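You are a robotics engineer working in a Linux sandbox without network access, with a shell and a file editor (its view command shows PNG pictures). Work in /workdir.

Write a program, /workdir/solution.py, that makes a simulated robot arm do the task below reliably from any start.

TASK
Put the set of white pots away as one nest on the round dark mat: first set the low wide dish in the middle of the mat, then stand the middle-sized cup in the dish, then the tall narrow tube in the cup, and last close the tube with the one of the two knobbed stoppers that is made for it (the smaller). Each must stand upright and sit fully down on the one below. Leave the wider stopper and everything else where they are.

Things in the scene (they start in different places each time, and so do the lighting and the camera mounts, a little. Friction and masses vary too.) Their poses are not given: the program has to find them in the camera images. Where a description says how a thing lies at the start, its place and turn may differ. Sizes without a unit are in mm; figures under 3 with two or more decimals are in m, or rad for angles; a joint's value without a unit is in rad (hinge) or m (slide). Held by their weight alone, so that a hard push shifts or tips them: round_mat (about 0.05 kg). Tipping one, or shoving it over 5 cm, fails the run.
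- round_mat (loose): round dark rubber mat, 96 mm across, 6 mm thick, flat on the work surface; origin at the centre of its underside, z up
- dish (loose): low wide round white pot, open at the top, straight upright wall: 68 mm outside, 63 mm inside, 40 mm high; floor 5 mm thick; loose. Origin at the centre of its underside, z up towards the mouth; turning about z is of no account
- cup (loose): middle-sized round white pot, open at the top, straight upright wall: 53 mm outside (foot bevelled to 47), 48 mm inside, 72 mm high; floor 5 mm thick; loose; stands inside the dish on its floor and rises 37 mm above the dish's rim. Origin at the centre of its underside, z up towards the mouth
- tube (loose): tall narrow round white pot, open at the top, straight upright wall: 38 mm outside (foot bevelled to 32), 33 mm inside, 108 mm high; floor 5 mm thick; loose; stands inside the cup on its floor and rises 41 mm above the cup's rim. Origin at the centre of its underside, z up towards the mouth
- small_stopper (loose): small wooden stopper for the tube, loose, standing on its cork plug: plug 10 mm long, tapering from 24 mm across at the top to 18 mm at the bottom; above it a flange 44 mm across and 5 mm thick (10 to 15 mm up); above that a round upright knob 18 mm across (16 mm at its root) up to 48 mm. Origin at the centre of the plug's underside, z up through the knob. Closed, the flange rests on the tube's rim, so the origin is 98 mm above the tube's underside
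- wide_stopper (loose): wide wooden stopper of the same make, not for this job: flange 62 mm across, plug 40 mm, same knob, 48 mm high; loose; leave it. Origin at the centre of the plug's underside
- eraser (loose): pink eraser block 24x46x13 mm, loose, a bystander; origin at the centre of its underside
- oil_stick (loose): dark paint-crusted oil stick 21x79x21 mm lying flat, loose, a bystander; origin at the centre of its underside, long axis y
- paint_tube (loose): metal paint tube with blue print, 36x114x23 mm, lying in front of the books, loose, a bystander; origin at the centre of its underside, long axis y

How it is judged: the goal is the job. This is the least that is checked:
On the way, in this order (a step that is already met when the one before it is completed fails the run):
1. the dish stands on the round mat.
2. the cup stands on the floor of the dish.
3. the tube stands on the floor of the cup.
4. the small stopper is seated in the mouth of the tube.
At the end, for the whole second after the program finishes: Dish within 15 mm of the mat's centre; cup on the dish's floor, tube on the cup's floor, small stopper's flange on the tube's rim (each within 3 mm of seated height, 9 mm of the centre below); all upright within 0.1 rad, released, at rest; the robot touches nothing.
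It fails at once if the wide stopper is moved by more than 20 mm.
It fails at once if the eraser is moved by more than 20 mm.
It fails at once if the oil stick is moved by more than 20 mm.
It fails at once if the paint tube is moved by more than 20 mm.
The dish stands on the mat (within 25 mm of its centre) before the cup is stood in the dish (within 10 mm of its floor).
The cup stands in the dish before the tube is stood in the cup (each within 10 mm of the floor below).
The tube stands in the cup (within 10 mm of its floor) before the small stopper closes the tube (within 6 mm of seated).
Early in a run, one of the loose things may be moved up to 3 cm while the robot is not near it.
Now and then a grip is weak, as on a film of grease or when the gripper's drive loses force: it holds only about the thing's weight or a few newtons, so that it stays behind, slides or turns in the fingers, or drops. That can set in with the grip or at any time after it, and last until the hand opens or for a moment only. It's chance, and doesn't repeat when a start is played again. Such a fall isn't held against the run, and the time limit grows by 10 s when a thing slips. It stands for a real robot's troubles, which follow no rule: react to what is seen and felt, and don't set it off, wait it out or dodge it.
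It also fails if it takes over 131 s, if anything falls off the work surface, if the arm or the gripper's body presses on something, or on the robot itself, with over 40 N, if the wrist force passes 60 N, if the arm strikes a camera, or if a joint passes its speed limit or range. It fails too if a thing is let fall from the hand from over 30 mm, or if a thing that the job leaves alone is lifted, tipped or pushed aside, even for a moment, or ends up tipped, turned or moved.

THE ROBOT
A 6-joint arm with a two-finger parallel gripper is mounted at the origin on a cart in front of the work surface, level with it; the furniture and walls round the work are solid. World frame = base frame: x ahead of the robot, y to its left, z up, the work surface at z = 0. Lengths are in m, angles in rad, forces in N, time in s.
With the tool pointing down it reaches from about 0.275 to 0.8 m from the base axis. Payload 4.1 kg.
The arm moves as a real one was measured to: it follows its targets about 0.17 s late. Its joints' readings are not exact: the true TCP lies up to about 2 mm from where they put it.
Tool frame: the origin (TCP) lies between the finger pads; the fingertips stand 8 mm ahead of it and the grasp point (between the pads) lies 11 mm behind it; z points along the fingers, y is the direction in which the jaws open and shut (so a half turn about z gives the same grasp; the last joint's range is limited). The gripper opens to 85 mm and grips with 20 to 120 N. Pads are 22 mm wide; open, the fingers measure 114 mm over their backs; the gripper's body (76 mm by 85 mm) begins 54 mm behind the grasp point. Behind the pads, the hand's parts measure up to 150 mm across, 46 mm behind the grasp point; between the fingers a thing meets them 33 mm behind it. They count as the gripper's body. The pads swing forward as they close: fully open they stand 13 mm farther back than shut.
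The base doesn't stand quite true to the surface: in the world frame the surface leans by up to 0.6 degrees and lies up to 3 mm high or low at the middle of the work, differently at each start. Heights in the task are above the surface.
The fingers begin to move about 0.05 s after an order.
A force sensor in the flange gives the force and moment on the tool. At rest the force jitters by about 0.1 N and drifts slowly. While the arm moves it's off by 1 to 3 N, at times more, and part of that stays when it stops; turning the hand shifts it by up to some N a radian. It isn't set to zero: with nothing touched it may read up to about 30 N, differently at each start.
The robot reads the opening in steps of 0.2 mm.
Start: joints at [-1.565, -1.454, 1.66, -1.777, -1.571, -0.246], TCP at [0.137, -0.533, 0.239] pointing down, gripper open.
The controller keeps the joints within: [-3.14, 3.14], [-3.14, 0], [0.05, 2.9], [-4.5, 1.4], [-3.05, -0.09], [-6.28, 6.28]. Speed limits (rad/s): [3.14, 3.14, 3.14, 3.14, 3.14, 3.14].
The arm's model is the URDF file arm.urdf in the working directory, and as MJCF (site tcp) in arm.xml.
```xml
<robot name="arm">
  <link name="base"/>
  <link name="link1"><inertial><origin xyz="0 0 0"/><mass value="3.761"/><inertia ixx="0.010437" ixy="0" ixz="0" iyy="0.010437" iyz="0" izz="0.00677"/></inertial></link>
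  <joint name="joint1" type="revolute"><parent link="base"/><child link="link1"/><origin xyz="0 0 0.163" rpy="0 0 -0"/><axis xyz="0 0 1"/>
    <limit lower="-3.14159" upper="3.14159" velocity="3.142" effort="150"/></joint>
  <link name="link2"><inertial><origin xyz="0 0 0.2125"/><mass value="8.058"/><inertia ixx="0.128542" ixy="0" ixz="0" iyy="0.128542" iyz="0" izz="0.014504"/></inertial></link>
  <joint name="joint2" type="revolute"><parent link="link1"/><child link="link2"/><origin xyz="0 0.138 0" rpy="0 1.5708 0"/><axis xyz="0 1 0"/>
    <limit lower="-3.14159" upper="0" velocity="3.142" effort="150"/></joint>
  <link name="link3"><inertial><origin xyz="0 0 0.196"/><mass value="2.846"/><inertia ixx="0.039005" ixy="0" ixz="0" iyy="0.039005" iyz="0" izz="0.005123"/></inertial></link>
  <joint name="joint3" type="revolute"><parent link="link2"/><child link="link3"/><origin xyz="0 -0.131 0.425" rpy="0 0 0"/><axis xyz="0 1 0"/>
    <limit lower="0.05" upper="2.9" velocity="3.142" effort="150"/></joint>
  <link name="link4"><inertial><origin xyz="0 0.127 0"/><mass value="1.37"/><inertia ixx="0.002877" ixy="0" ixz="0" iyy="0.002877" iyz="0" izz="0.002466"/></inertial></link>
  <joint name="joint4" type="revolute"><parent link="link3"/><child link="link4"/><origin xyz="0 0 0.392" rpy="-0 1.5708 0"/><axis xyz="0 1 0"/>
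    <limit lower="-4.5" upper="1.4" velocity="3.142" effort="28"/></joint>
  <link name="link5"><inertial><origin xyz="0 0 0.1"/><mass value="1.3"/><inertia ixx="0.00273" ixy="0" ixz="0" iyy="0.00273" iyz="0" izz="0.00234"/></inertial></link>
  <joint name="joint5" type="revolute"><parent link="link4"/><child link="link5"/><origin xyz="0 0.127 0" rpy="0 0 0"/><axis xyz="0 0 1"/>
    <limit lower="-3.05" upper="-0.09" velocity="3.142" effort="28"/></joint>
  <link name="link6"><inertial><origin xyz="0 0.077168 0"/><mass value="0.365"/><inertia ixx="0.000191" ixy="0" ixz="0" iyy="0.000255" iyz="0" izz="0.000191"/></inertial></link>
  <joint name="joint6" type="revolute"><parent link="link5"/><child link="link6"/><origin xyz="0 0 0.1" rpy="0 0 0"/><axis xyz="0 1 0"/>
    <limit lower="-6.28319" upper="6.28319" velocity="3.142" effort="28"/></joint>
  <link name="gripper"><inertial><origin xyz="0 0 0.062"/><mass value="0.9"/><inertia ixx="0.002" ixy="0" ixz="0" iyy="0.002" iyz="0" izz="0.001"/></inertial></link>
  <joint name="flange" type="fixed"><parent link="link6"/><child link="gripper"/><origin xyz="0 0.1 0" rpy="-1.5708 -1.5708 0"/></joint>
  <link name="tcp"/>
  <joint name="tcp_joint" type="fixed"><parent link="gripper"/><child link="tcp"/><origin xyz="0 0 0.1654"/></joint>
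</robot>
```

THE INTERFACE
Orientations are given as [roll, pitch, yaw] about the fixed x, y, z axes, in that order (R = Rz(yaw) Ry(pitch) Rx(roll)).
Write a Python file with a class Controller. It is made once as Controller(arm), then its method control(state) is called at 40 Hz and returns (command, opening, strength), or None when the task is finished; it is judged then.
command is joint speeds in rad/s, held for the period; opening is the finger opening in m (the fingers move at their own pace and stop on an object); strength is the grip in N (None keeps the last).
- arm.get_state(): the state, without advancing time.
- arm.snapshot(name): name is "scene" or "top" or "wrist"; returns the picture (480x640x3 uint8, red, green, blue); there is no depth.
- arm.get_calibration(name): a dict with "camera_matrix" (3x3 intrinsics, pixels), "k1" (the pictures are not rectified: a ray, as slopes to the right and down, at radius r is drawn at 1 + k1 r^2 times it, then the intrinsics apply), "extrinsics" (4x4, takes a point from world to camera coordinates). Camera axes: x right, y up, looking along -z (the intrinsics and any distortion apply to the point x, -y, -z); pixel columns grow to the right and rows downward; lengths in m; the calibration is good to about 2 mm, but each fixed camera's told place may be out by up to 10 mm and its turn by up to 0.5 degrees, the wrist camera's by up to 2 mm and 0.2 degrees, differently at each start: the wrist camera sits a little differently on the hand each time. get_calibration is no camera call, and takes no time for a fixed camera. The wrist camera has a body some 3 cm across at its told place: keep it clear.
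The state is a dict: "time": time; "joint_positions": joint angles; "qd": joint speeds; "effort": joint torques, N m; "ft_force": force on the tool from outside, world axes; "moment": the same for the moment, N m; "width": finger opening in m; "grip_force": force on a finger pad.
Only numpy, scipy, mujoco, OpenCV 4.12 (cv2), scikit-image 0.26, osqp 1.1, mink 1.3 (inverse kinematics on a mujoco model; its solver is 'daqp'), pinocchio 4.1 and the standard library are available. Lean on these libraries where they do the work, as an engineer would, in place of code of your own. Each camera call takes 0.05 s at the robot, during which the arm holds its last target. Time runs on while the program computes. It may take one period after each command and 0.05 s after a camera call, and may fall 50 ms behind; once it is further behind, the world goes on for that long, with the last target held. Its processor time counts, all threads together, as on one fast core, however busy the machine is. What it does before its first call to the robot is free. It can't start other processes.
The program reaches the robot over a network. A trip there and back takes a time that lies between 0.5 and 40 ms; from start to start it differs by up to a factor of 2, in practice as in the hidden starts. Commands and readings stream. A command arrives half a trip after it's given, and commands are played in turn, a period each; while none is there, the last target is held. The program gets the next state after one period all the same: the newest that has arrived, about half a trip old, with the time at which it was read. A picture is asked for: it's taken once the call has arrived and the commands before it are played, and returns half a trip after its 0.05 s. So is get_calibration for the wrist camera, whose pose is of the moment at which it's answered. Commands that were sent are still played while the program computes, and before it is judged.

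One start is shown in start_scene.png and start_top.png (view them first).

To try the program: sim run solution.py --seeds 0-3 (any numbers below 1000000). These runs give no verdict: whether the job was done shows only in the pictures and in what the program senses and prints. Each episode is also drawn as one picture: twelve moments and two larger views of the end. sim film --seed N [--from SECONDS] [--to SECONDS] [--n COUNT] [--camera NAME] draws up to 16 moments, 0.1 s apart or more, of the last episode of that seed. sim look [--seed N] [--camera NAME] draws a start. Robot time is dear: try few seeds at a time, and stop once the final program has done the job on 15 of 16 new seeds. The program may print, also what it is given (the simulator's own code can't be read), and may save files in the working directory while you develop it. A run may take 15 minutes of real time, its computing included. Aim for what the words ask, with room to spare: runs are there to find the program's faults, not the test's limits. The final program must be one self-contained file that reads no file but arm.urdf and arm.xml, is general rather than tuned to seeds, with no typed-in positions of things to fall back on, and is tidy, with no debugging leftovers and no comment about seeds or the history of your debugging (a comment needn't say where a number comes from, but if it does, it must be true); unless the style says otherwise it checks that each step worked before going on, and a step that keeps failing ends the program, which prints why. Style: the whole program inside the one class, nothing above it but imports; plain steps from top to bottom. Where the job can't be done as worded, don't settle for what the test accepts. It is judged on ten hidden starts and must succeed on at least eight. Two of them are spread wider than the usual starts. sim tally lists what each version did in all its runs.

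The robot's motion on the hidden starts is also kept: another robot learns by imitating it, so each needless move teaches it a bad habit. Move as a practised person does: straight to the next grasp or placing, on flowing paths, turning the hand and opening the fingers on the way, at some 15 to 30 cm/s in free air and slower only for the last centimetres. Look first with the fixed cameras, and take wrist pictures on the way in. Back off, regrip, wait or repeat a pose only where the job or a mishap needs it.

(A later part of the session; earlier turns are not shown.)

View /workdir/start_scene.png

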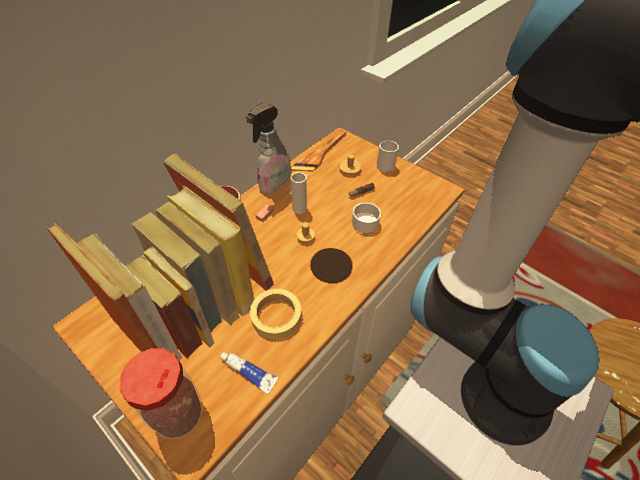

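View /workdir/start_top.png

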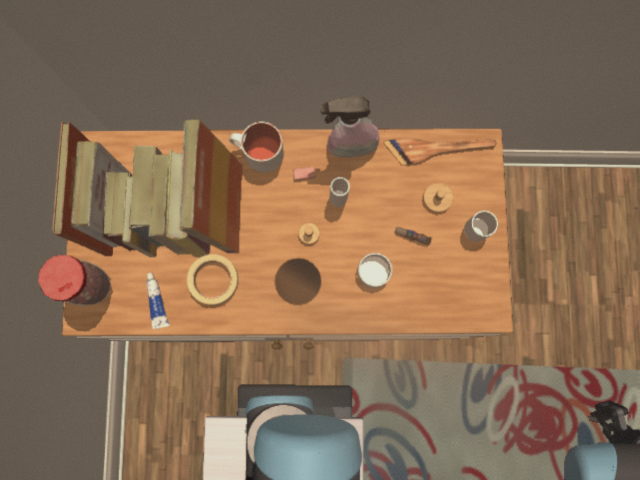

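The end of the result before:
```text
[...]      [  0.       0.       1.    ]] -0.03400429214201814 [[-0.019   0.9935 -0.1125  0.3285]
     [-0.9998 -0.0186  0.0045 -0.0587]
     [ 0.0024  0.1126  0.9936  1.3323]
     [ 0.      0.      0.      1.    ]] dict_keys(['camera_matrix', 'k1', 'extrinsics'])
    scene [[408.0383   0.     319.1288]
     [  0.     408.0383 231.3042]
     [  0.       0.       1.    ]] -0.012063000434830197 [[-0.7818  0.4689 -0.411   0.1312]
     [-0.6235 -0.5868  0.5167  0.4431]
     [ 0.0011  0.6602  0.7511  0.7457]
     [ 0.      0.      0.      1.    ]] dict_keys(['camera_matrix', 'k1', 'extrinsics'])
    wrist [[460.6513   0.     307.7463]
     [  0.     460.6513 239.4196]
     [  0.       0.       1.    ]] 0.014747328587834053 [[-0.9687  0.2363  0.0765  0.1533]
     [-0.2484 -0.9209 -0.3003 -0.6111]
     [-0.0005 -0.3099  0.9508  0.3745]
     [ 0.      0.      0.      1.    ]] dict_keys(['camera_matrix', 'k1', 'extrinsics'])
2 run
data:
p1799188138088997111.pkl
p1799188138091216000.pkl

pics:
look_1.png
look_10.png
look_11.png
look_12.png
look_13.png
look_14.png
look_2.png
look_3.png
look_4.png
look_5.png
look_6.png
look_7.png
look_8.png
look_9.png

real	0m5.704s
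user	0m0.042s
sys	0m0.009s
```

```bash
cd /workdir; cat > u.py <<'E'
import numpy as np, cv2, pickle, glob, mujoco
np.set_printoptions(precision=4,suppress=True)
m=mujoco.MjModel.from_xml_path('arm.xml'); dd=mujoco.MjData(m)
def fk(q):
    dd.qpos[:]=q; mujoco.mj_kinematics(m,dd); T=np.eye(4); T[:3,:3]=dd.site_xmat[0].reshape(3,3); T[:3,3]=dd.site_xpos[0]; return T
def proj(c,P):
    E=np.array(c['extrinsics']);K=np.array(c['camera_matrix'])
    p=P@E[:3,:3].T+E[:3,3]; s=np.stack([p[...,0],-p[...,1]],-1)/-p[...,2:3]
    s=s*(1+c['k1']*(s**2).sum(-1,keepdims=True)); return s*K[0,0]+K[:2,2]
def ray(c,uv):
    E=np.array(c['extrinsics']);K=np.array(c['camera_matrix']);T=np.linalg.inv(E)
    d=(np.array(uv,float)-K[:2,2])/K[0,0]; s=d.copy()
    for i in range(5): s=d/(1+c['k1']*(s**2).sum())
    v=T[:3,:3]@np.array([s[0],-s[1],-1]); return T[:3,3],v/np.linalg.norm(v)
def tri(*rs):
    A=sum(np.eye(3)-np.outer(v,v) for o,v in rs); b=sum((np.eye(3)-np.outer(v,v))@o for o,v in rs); return np.linalg.solve(A,b)
def onz(c,uv,z=0):
    o,v=ray(c,uv); return o+v*(z-o[2])/v[2]
E
python -c "
from u import *
d=pickle.load(open(sorted(glob.glob('data/p*'))[0],'rb'))
T=fk(d['state']['joint_positions']);print(T);print(np.linalg.inv(T)@np.linalg.inv(d['wrist'][1]['extrinsics']))
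cv2.imwrite('a.png',cv2.resize(d['top'][0][80:360,160:540,::-1],None,fx=4,fy=4,interpolation=cv2.INTER_CUBIC))
cv2.imwrite('b.png',cv2.resize(d['scene'][0][60:360,120:500,::-1],None,fx=4,fy=4,interpolation=cv2.INTER_CUBIC))
"
```

View /workdir/a.png

View /workdir/b.png

```text
[[ 0.2492 -0.9685 -0.      0.137 ]
 [-0.9685 -0.2492  0.     -0.5326]
 [-0.      0.     -1.      0.2393]
 [ 0.      0.      0.      1.    ]]
[[-0.0008  0.9508  0.3099  0.0801]
 [ 1.      0.0006  0.0007  0.0038]
 [ 0.0005  0.3099 -0.9508 -0.1352]
 [ 0.      0.      0.      1.    ]]
```

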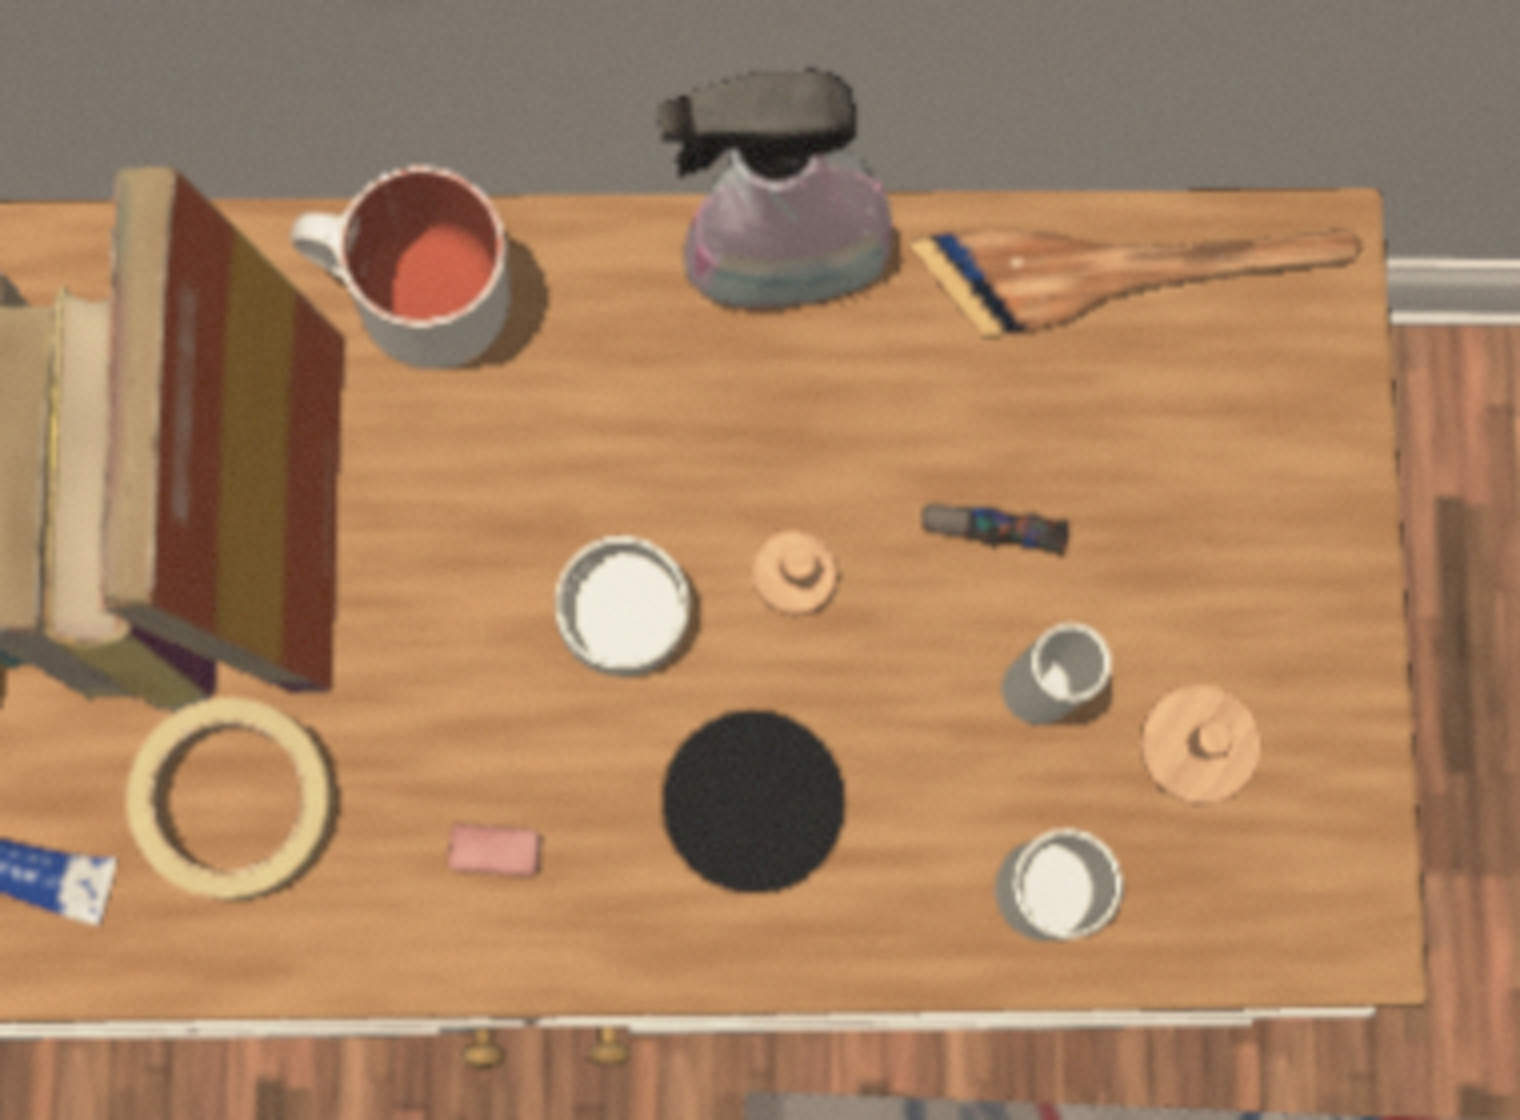

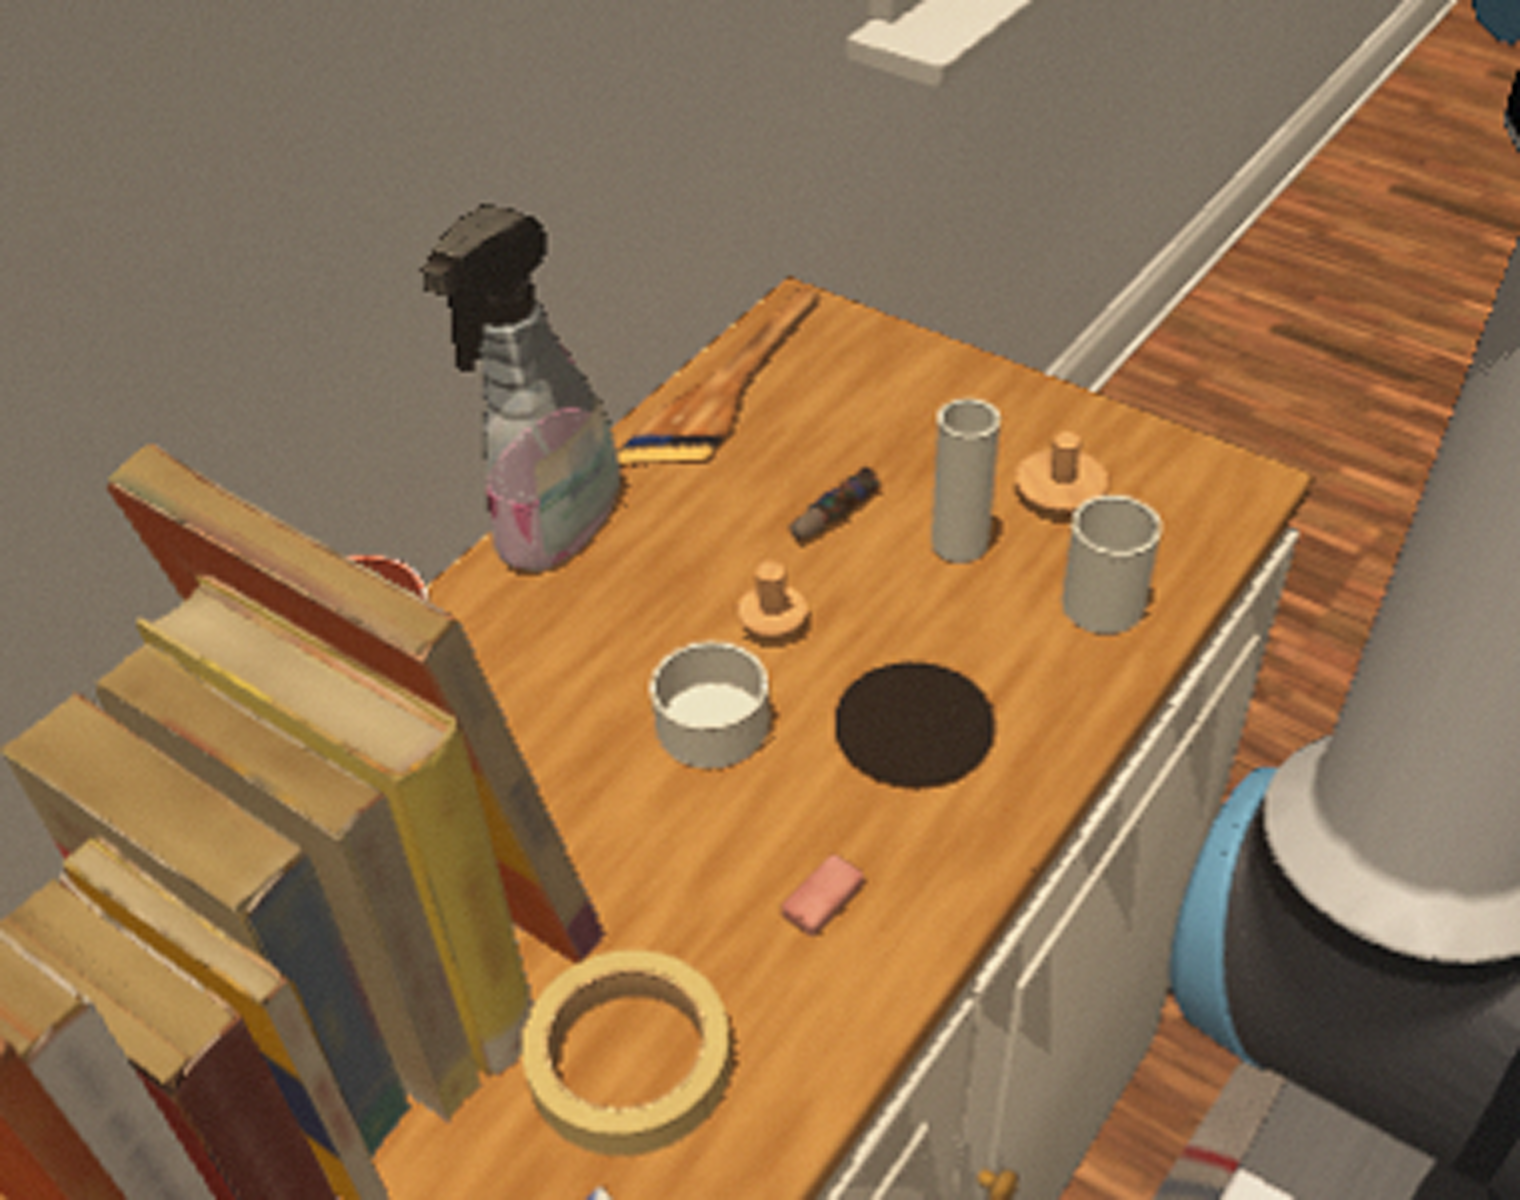

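```bash
cd /workdir; python -c "
from u import *
d=pickle.load(open(sorted(glob.glob('data/p*'))[0],'rb'))
t=lambda u,v:(160+(u+.5)/4-.5,80+(v+.5)/4-.5); s=lambda u,v:(120+(u+.5)/4-.5,60+(v+.5)/4-.5)
ct,cs=d['top'][1],d['scene'][1]
for n,a,b in [('table far right',(1380,188),(790,277)),('table near right',(1425,1002),(1310,478)),('book top near',(150,605),(458,620)),('book top far',(175,170),(153,445)),('book bot near',(330,688),(603,932)),('bottle head',(790,100),(485,225)),('nozzle',(662,115),(428,275)),('tube',(1071,662),(968,418)),('cup',(1067,884),(1115,525)),('dish',(623,603),(709,686)),('mat',(754,801),(915,724)),('ss',(800,565),(770,570)),('ws',(1214,737),(1067,438)),('tape',(228,797),(626,1041))]:
  print(n,tri(ray(ct,t(*a)),ray(cs,s(*b))))
print('mug',onz(ct,t(423,245),.1),onz(ct,t(435,365),0),onz(ct,t(503,245),.1))
print('bottle',onz(ct,t(770,308),0),onz(ct,t(685,265),0.03),onz(ct,t(892,230),0.03))
print('book far', onz(ct,t(345,340),0))
for u,v in [(251,272),(482,130),(346,162),(430,321),(483,245)]: print(onz(ct,(u,v),.05))
"
```

```text
table far right [ 0.7626 -0.469  -0.0133]
table near right [ 0.3225 -0.4719 -0.0123]
book top near [0.486  0.1398 0.2842]
book top far [0.6757 0.1344 0.2815]
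book bot near [0.4862 0.0981 0.0034]
bottle head [ 0.7254 -0.1305  0.2318]
nozzle [ 0.7165 -0.0737  0.2348]
tube [ 0.486  -0.272   0.1037]
cup [ 0.3805 -0.2729  0.0683]
dish [ 0.5266 -0.0549  0.034 ]
mat [ 0.4268 -0.1228 -0.001 ]
ss [ 0.5453 -0.1447  0.0448]
ws [ 0.4553 -0.3535  0.0448]
tape [0.4278 0.1481 0.0189]
mug [0.7022 0.0477 0.1   ] [0.6663 0.049  0.    ] [0.7022 0.0078 0.1   ]
bottle [ 0.6975 -0.1304  0.    ] [ 0.7125 -0.0843  0.03  ] [ 0.7315 -0.1935  0.03  ]
book far [0.6802 0.0975 0.    ]
[0.4446 0.0778 0.05  ]
[ 0.7408 -0.3988  0.05  ]
[ 0.6721 -0.115   0.05  ]
[ 0.3464 -0.28    0.05  ]
[ 0.4991 -0.3915  0.05  ]
```

```bash
cd /workdir; mkdir -p looks; time (for s in $(seq 0 59); do for c in top scene; do f=$(sim look --seed $s --camera $c | cut -d' ' -f2); mv $f looks/${c}_$s.png; done; done); python -c "
from u import *
d=pickle.load(open(sorted(glob.glob('data/p*'))[0],'rb'))
print(np.abs(cv2.imread('looks/top_0.png')[...,::-1].astype(float)-d['top'][0]).mean())
im=[cv2.imread(f'looks/top_{i}.png')[80:360,190:540] for i in range(12,42)]
cv2.imwrite('m.png',np.vstack([np.hstack(im[i:i+5]) for i in range(0,30,5)]))"
```

View /workdir/m.png

```text
1.6940766059027779

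real	4m22.036s
user	0m4.925s
sys	0m1.368s
```

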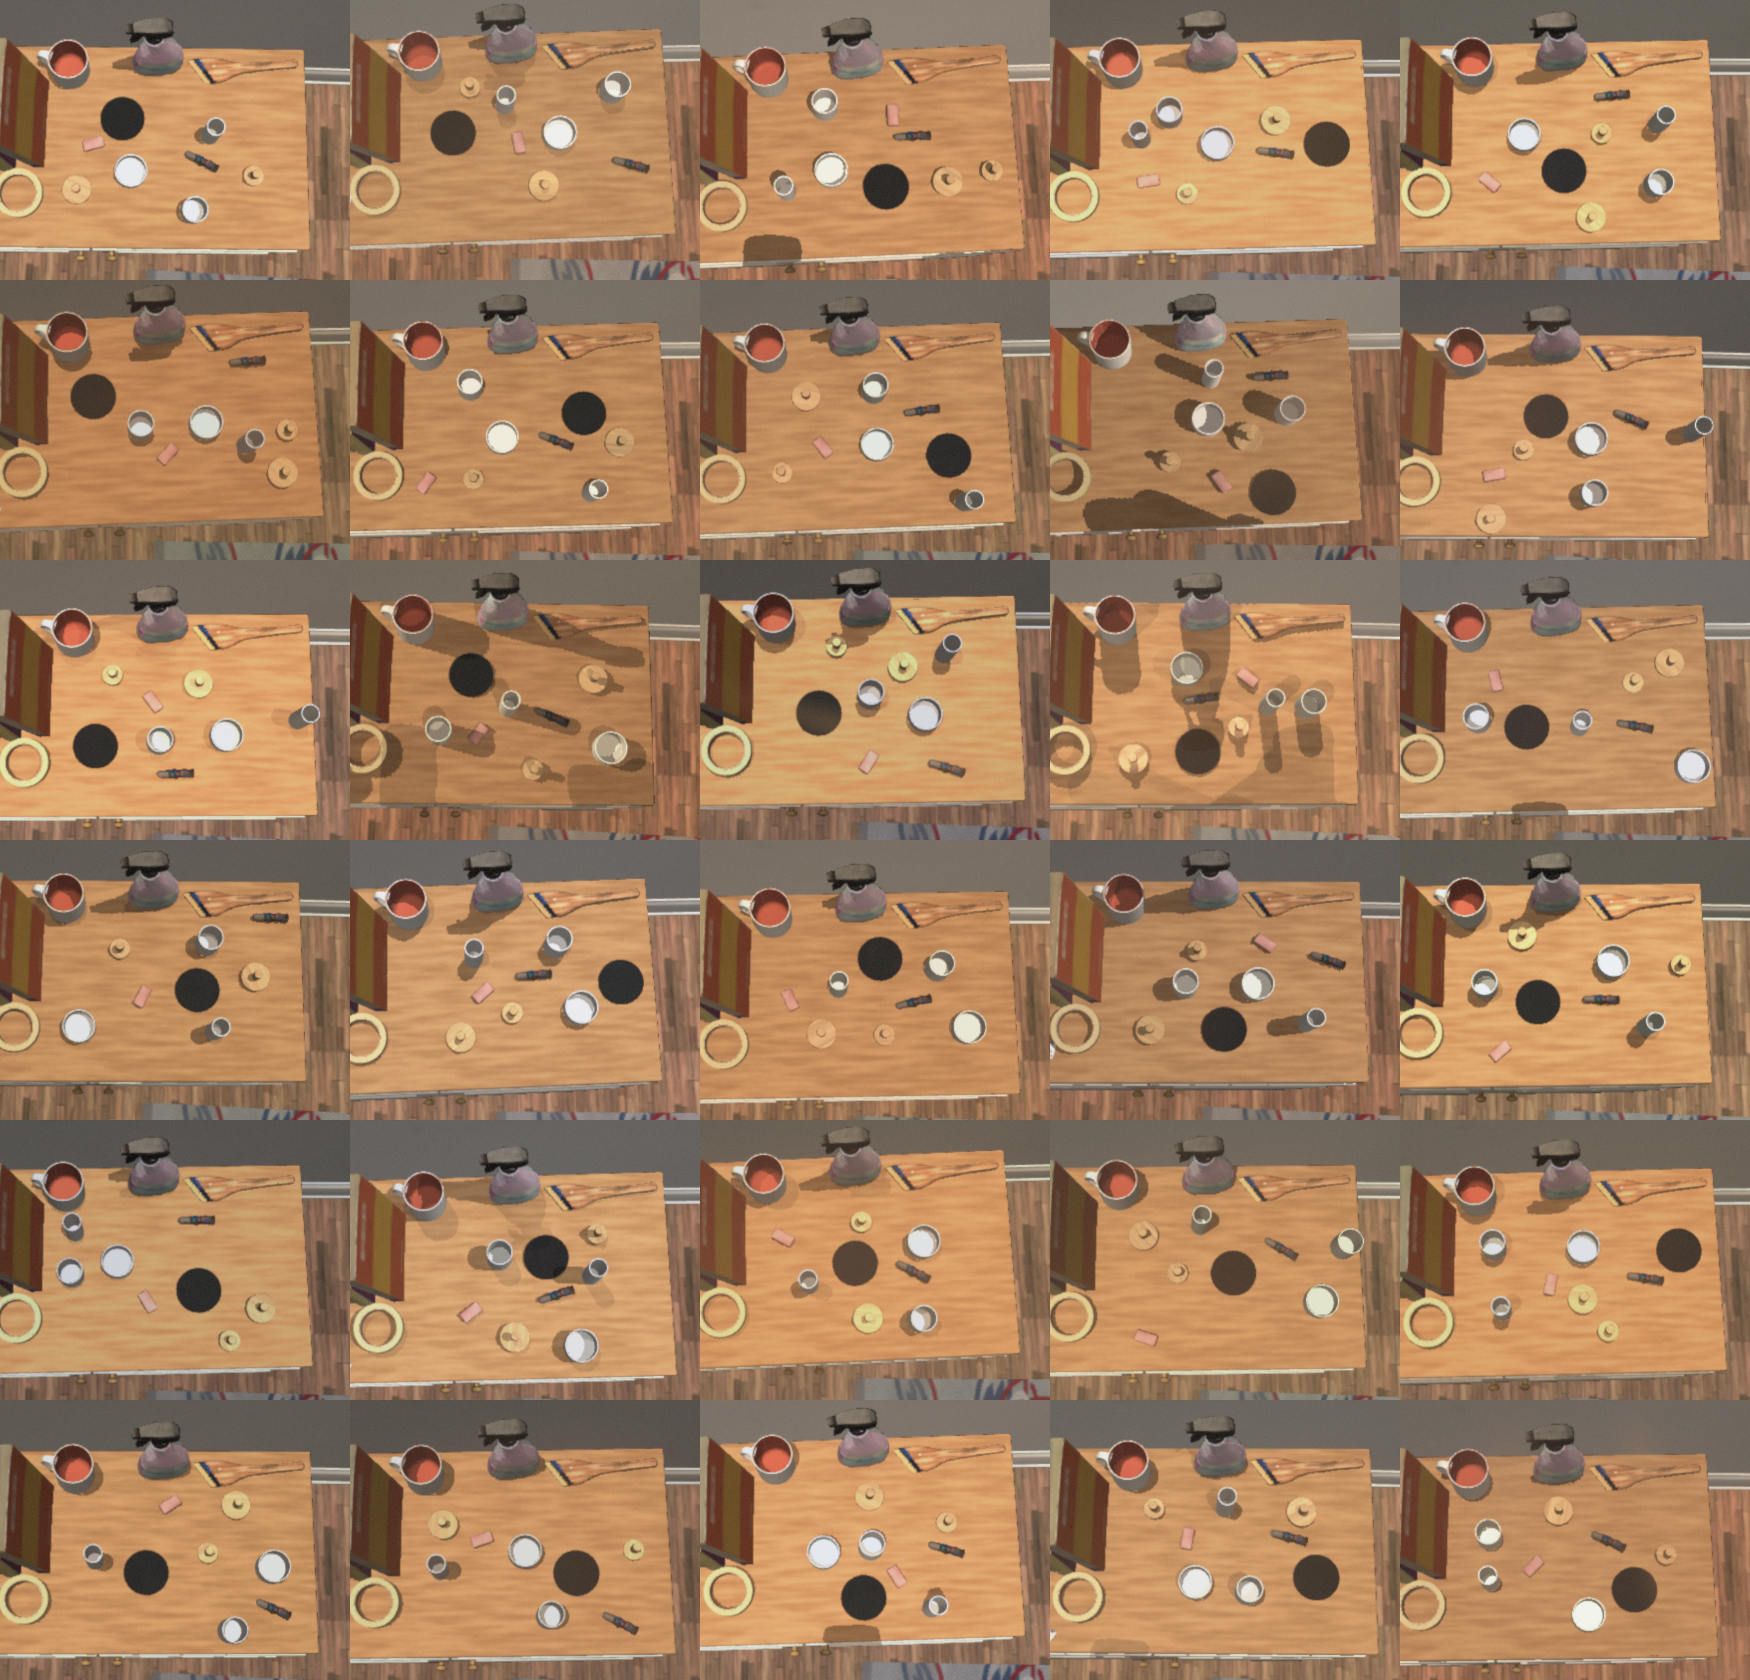

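```bash
cd /workdir; cat > mkcal.py <<'E'
# approximate calibrations for the `sim look` pictures (rotation-only registration to a probed start)
from u import *
from scipy.spatial.transform import Rotation as Ro
d=pickle.load(open(sorted(glob.glob('data/p*'))[0],'rb'))
sift=cv2.SIFT_create(contrastThreshold=.02); out={}
for cam in ('top','scene'):
    c0=d[cam][1]; mask=np.zeros((480,640),np.uint8)
    cv2.fillPoly(mask,[proj(c0,np.array([[.28,-.5,0],[.8,-.5,0],[.8,.5,0],[.28,.5,0]])).astype(np.int32)],255)
    k0,d0=sift.detectAndCompute(cv2.imread(f'looks/{cam}_0.png',0),mask)
    for s in range(60):
        im=cv2.imread(f'looks/{cam}_{s}.png'); k,ds=sift.detectAndCompute(cv2.cvtColor(im,cv2.COLOR_BGR2GRAY),None)
        ms=[a for a,b in cv2.BFMatcher().knnMatch(d0,ds,2) if a.distance<.8*b.distance]
        p0=np.array([k0[a.queryIdx].pt for a in ms]);p1=np.array([k[a.trainIdx].pt for a in ms])
        H,inl=cv2.findHomography(p0,p1,cv2.RANSAC,5);inl=inl[:,0]>0
        R=Ro.align_vectors([ray(c0,p)[1] for p in p0[inl]],[ray(c0,p)[1] for p in p1[inl]])[0].as_matrix()
        T=np.linalg.inv(c0['extrinsics']);T[:3,:3]=R@T[:3,:3]
        out[cam,s]=(im[...,::-1].copy(),dict(c0,extrinsics=np.linalg.inv(T)))
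pickle.dump(out,open('data/looks.pkl','wb'))
E
python mkcal.py
cat > det.py <<'E'
from u import *
import time
L=pickle.load(open('data/looks.pkl','rb'))
TH={'mat':(.048,.006),'dish':(.034,.04),'cup':(.0265,.072),'tube':(.019,.108),'wide':(.031,.015),'small':(.022,.015)}
res=.002
X,Y=np.meshgrid(np.arange(.28,.78,res),np.arange(-.52,.16,res),indexing='ij')
def plan(im,c,h):
    uv=proj(c,np.dstack([X,Y,X*0+h])).astype(np.float32); return cv2.remap(im,uv,None,cv2.INTER_LINEAR).astype(np.float32)
def ring(p,r,eps=2.):
    p=cv2.GaussianBlur(p,(0,0),.6)
    gx=cv2.Scharr(p,-1,0,1)/32;gy=cv2.Scharr(p,-1,1,0)/32
    a,b,c=(gx*gx).sum(2),(gy*gy).sum(2),(gx*gy).sum(2); n=a+b+3*eps**2
    k=int(r/res)+3;i,j=np.mgrid[-k:k+1,-k:k+1];th=np.arctan2(j,i);w=np.exp(-.5*((np.hypot(i,j)-r/res)/.6)**2);w/=w.sum()
    return cv2.filter2D((a-b)/n,-1,w*np.cos(2*th))+cv2.filter2D(2*c/n,-1,w*np.sin(2*th))
def disc(m,r):
    k=int(r/res);i,j=np.mgrid[-k:k+1,-k:k+1];w=1.*(np.hypot(i,j)<=k);return cv2.filter2D(m.astype(np.float32),-1,w/w.sum())
vis=[]
for s in range(60):
    im,c=L['top',s]; free=np.ones(X.shape,bool); o=f'{s:2d} '; v=im[...,::-1].copy();sc={}
    for n,(r,h) in TH.items():
        p=plan(im,c,h); wood=np.median(p[40:200,40:280].reshape(-1,3),0)
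        blue=(p[...,2]+1)/(p[...,0]+1)/(wood[2]/wood[0]); white=(blue>1.35)&(p[...,2]>.75*wood[2]); dark=(p[...,0]<.55*wood[0])&~white
        S=ring(p,r)
        if n=='mat': S=S*disc(p[...,0]<.6*wood[0],r-.003)
        elif n in('wide','small'): S=S*disc(~white,r-.003)
        else: S=S*disc(white,r-.002)
        S=S*free; i=np.unravel_index(S.argmax(),S.shape); free&=np.hypot(X-X[i],Y-Y[i])>r+.015
        sc[n]=(S,S[i]); 
        a=np.linspace(0,6.28,30);cv2.polylines(v,[np.round(proj(c,np.c_[X[i]+r*np.cos(a),Y[i]+r*np.sin(a),a*0+h])).astype(np.int32)],1,dict(mat=(255,255,255),dish=(0,0,255),cup=(0,255,0),tube=(255,0,0),wide=(0,0,0),small=(255,0,255))[n])
    for n,(S,b) in sc.items(): o+=f'{n} {b:.2f}/{(S*free).max():.2f}  '
    print(o); vis.append(v[110:340,220:530])
cv2.imwrite('m.png',np.vstack([np.hstack(vis[i:i+6]) for i in range(0,60,6)]))
E
python det.py
```

View /workdir/m.png

```text
 0 mat 0.98/0.34  dish 0.92/0.47  cup 0.91/0.36  tube 0.90/0.45  wide 0.86/0.52  small 0.87/0.75  
 1 mat 0.98/0.29  dish 0.94/0.41  cup 0.93/0.36  tube 0.91/0.38  wide 0.91/0.63  small 0.88/0.73  
 2 mat 0.98/0.33  dish 0.94/0.42  cup 0.92/0.36  tube 0.91/0.39  wide 0.85/0.55  small 0.73/0.55  
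 3 mat 0.97/0.33  dish 0.95/0.45  cup 0.93/0.40  tube 0.88/0.35  wide 0.89/0.77  small 0.82/0.64  
 4 mat 0.99/0.35  dish 0.95/0.45  cup 0.95/0.42  tube 0.88/0.43  wide 0.76/0.66  small 0.79/0.49  
 5 mat 0.98/0.36  dish 0.93/0.44  cup 0.94/0.42  tube 0.71/0.42  wide 0.75/0.44  small 0.75/0.64  
 6 mat 0.98/0.29  dish 0.94/0.45  cup 0.93/0.38  tube 0.90/0.35  wide 0.63/0.54  small 0.71/0.50  
 7 mat 0.99/0.38  dish 0.95/0.42  cup 0.84/0.38  tube 0.78/0.44  wide 0.86/0.77  small 0.84/0.67  
 8 mat 0.98/0.34  dish 0.96/0.45  cup 0.94/0.57  tube 0.91/0.49  wide 0.71/0.46  small 0.67/0.50  
 9 mat 0.98/0.32  dish 0.95/0.40  cup 0.94/0.35  tube 0.90/0.45  wide 0.77/0.55  small 0.75/0.55  
10 mat 0.98/0.13  dish 0.96/0.45  cup 0.95/0.40  tube 0.92/0.37  wide 0.87/0.71  small 0.78/0.65  
11 mat 0.99/0.35  dish 0.95/0.41  cup 0.92/0.33  tube 0.89/0.48  wide 0.87/0.62  small 0.82/0.53  
12 mat 0.98/0.34  dish 0.96/0.48  cup 0.94/0.40  tube 0.90/0.37  wide 0.73/0.67  small 0.72/0.53  
13 mat 0.98/0.19  dish 0.94/0.43  cup 0.94/0.40  tube 0.92/0.35  wide 0.88/0.72  small 0.81/0.51  
14 mat 0.99/0.17  dish 0.90/0.43  cup 0.91/0.38  tube 0.87/0.40  wide 0.77/0.72  small 0.70/0.65  
15 mat 0.99/0.31  dish 0.95/0.42  cup 0.85/0.40  tube 0.73/0.40  wide 0.85/0.53  small 0.75/0.71  
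16 mat 0.98/0.35  dish 0.95/0.39  cup 0.82/0.38  tube 0.63/0.38  wide 0.76/0.48  small 0.72/0.70  
17 mat 0.98/0.31  dish 0.94/0.44  cup 0.93/0.36  tube 0.89/0.44  wide 0.84/0.62  small 0.81/0.64  
18 mat 0.98/0.32  dish 0.96/0.43  cup 0.93/0.34  tube 0.90/0.41  wide 0.67/0.65  small 0.69/0.46  
19 mat 0.97/0.32  dish 0.92/0.44  cup 0.92/0.40  tube 0.90/0.39  wide 0.70/0.70  small 0.77/0.62  
20 mat 0.97/0.27  dish 0.92/0.54  cup 0.87/0.47  tube 0.83/0.48  wide 0.57/0.54  small 0.67/0.55  
21 mat 0.98/0.34  dish 0.94/0.45  cup 0.91/0.40  tube 0.60/0.39  wide 0.77/0.47  small 0.79/0.69  
22 mat 0.99/0.35  dish 0.96/0.50  cup 0.94/0.57  tube 0.79/0.42  wide 0.74/0.45  small 0.49/0.49  
23 mat 0.96/0.33  dish 0.90/0.42  cup 0.92/0.32  tube 0.83/0.37  wide 0.83/0.67  small 0.67/0.57  
24 mat 0.99/0.40  dish 0.94/0.18  cup 0.79/0.26  tube 0.38/0.38  wide 0.73/0.46  small 0.60/0.56  
25 mat 0.97/0.34  dish 0.91/0.44  cup 0.90/0.33  tube 0.87/0.36  wide 0.88/0.50  small 0.86/0.64  
26 mat 0.98/0.36  dish 0.94/0.48  cup 0.94/0.41  tube 0.91/0.40  wide 0.80/0.72  small 0.90/0.71  
27 mat 0.98/0.35  dish 0.95/0.43  cup 0.92/0.39  tube 0.91/0.32  wide 0.81/0.58  small 0.79/0.77  
28 mat 0.98/0.34  dish 0.95/0.45  cup 0.93/0.35  tube 0.90/0.43  wide 0.84/0.58  small 0.88/0.55  
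29 mat 0.98/0.35  dish 0.94/0.45  cup 0.93/0.40  tube 0.87/0.37  wide 0.77/0.75  small 0.74/0.48  
30 mat 0.98/0.31  dish 0.95/0.46  cup 0.91/0.37  tube 0.92/0.41  wide 0.67/0.51  small 0.65/0.63  
31 mat 0.98/0.41  dish 0.94/0.39  cup 0.83/0.28  tube 0.46/0.45  wide 0.59/0.52  small 0.73/0.58  
32 mat 0.99/0.37  dish 0.93/0.46  cup 0.93/0.41  tube 0.85/0.43  wide 0.78/0.70  small 0.84/0.52  
33 mat 0.98/0.36  dish 0.95/0.51  cup 0.93/0.46  tube 0.70/0.39  wide 0.81/0.62  small 0.60/0.57  
34 mat 0.98/0.31  dish 0.96/0.42  cup 0.95/0.41  tube 0.92/0.35  wide 0.68/0.49  small 0.77/0.47  
35 mat 0.98/0.30  dish 0.91/0.46  cup 0.89/0.40  tube 0.86/0.36  wide 0.72/0.43  small 0.80/0.70  
36 mat 0.98/0.31  dish 0.93/0.43  cup 0.94/0.37  tube 0.91/0.47  wide 0.74/0.59  small 0.82/0.70  
37 mat 0.98/0.33  dish 0.93/0.46  cup 0.92/0.38  tube 0.89/0.39  wide 0.84/0.73  small 0.83/0.75  
38 mat 0.99/0.30  dish 0.93/0.44  cup 0.92/0.41  tube 0.66/0.45  wide 0.82/0.64  small 0.83/0.77  
39 mat 0.98/0.33  dish 0.95/0.52  cup 0.93/0.42  tube 0.93/0.37  wide 0.74/0.63  small 0.75/0.54  
40 mat 0.99/0.35  dish 0.95/0.43  cup 0.93/0.36  tube 0.92/0.42  wide 0.84/0.59  small 0.82/0.78  
41 mat 0.98/0.34  dish 0.95/0.45  cup 0.91/0.34  tube 0.92/0.43  wide 0.83/0.55  small 0.68/0.66  
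42 mat 0.97/0.32  dish 0.95/0.44  cup 0.93/0.32  tube 0.90/0.47  wide 0.78/0.54  small 0.70/0.60  
43 mat 0.98/0.35  dish 0.94/0.45  cup 0.93/0.44  tube 0.75/0.35  wide 0.81/0.54  small 0.76/0.48  
44 mat 0.99/0.35  dish 0.93/0.43  cup 0.88/0.37  tube 0.92/0.36  wide 0.88/0.55  small 0.82/0.54  
45 mat 0.97/0.35  dish 0.93/0.41  cup 0.90/0.28  tube 0.91/0.40  wide 0.83/0.59  small 0.68/0.56  
46 mat 0.99/0.35  dish 0.87/0.43  cup 0.82/0.37  tube 0.60/0.48  wide 0.87/0.73  small 0.85/0.67  
47 mat 0.99/0.34  dish 0.95/0.46  cup 0.95/0.37  tube 0.92/0.45  wide 0.92/0.70  small 0.87/0.65  
48 mat 0.98/0.32  dish 0.94/0.44  cup 0.92/0.37  tube 0.90/0.33  wide 0.64/0.62  small 0.65/0.56  
49 mat 0.98/0.32  dish 0.94/0.42  cup 0.89/0.34  tube 0.88/0.41  wide 0.84/0.70  small 0.72/0.65  
50 mat 0.98/0.33  dish 0.93/0.44  cup 0.93/0.34  tube 0.92/0.37  wide 0.86/0.49  small 0.69/0.50  
51 mat 0.99/0.37  dish 0.94/0.48  cup 0.90/0.40  tube 0.82/0.50  wide 0.81/0.73  small 0.78/0.75  
52 mat 0.98/0.14  dish 0.92/0.48  cup 0.91/0.42  tube 0.89/0.40  wide 0.90/0.63  small 0.90/0.50  
53 mat 0.98/0.26  dish 0.89/0.44  cup 0.95/0.34  tube 0.91/0.37  wide 0.70/0.45  small 0.73/0.61  
54 mat 0.98/0.33  dish 0.95/0.44  cup 0.95/0.35  tube 0.91/0.33  wide 0.61/0.60  small 0.66/0.51  
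55 mat 0.98/0.35  dish 0.95/0.41  cup 0.79/0.35  tube 0.52/0.45  wide 0.68/0.56  small 0.73/0.66  
56 mat 0.97/0.21  dish 0.94/0.47  cup 0.94/0.37  tube 0.91/0.39  wide 0.90/0.52  small 0.84/0.64  
57 mat 0.99/0.33  dish 0.94/0.49  cup 0.95/0.38  tube 0.93/0.47  wide 0.69/0.65  small 0.65/0.49  
58 mat 0.97/0.15  dish 0.92/0.46  cup 0.85/0.42  tube 0.90/0.31  wide 0.84/0.72  small 0.78/0.73  
59 mat 0.98/0.34  dish 0.95/0.49  cup 0.93/0.41  tube 0.91/0.40  wide 0.73/0.65  small 0.68/0.51  
/workdir/mkcal.py:15: UserWarning: Optimal rotation is not uniquely or poorly defined for the given sets of vectors.
  R=Ro.align_vectors([ray(c0,p)[1] for p in p0[inl]],[ray(c0,p)[1] for p in p1[inl]])[0].as_matrix()
```

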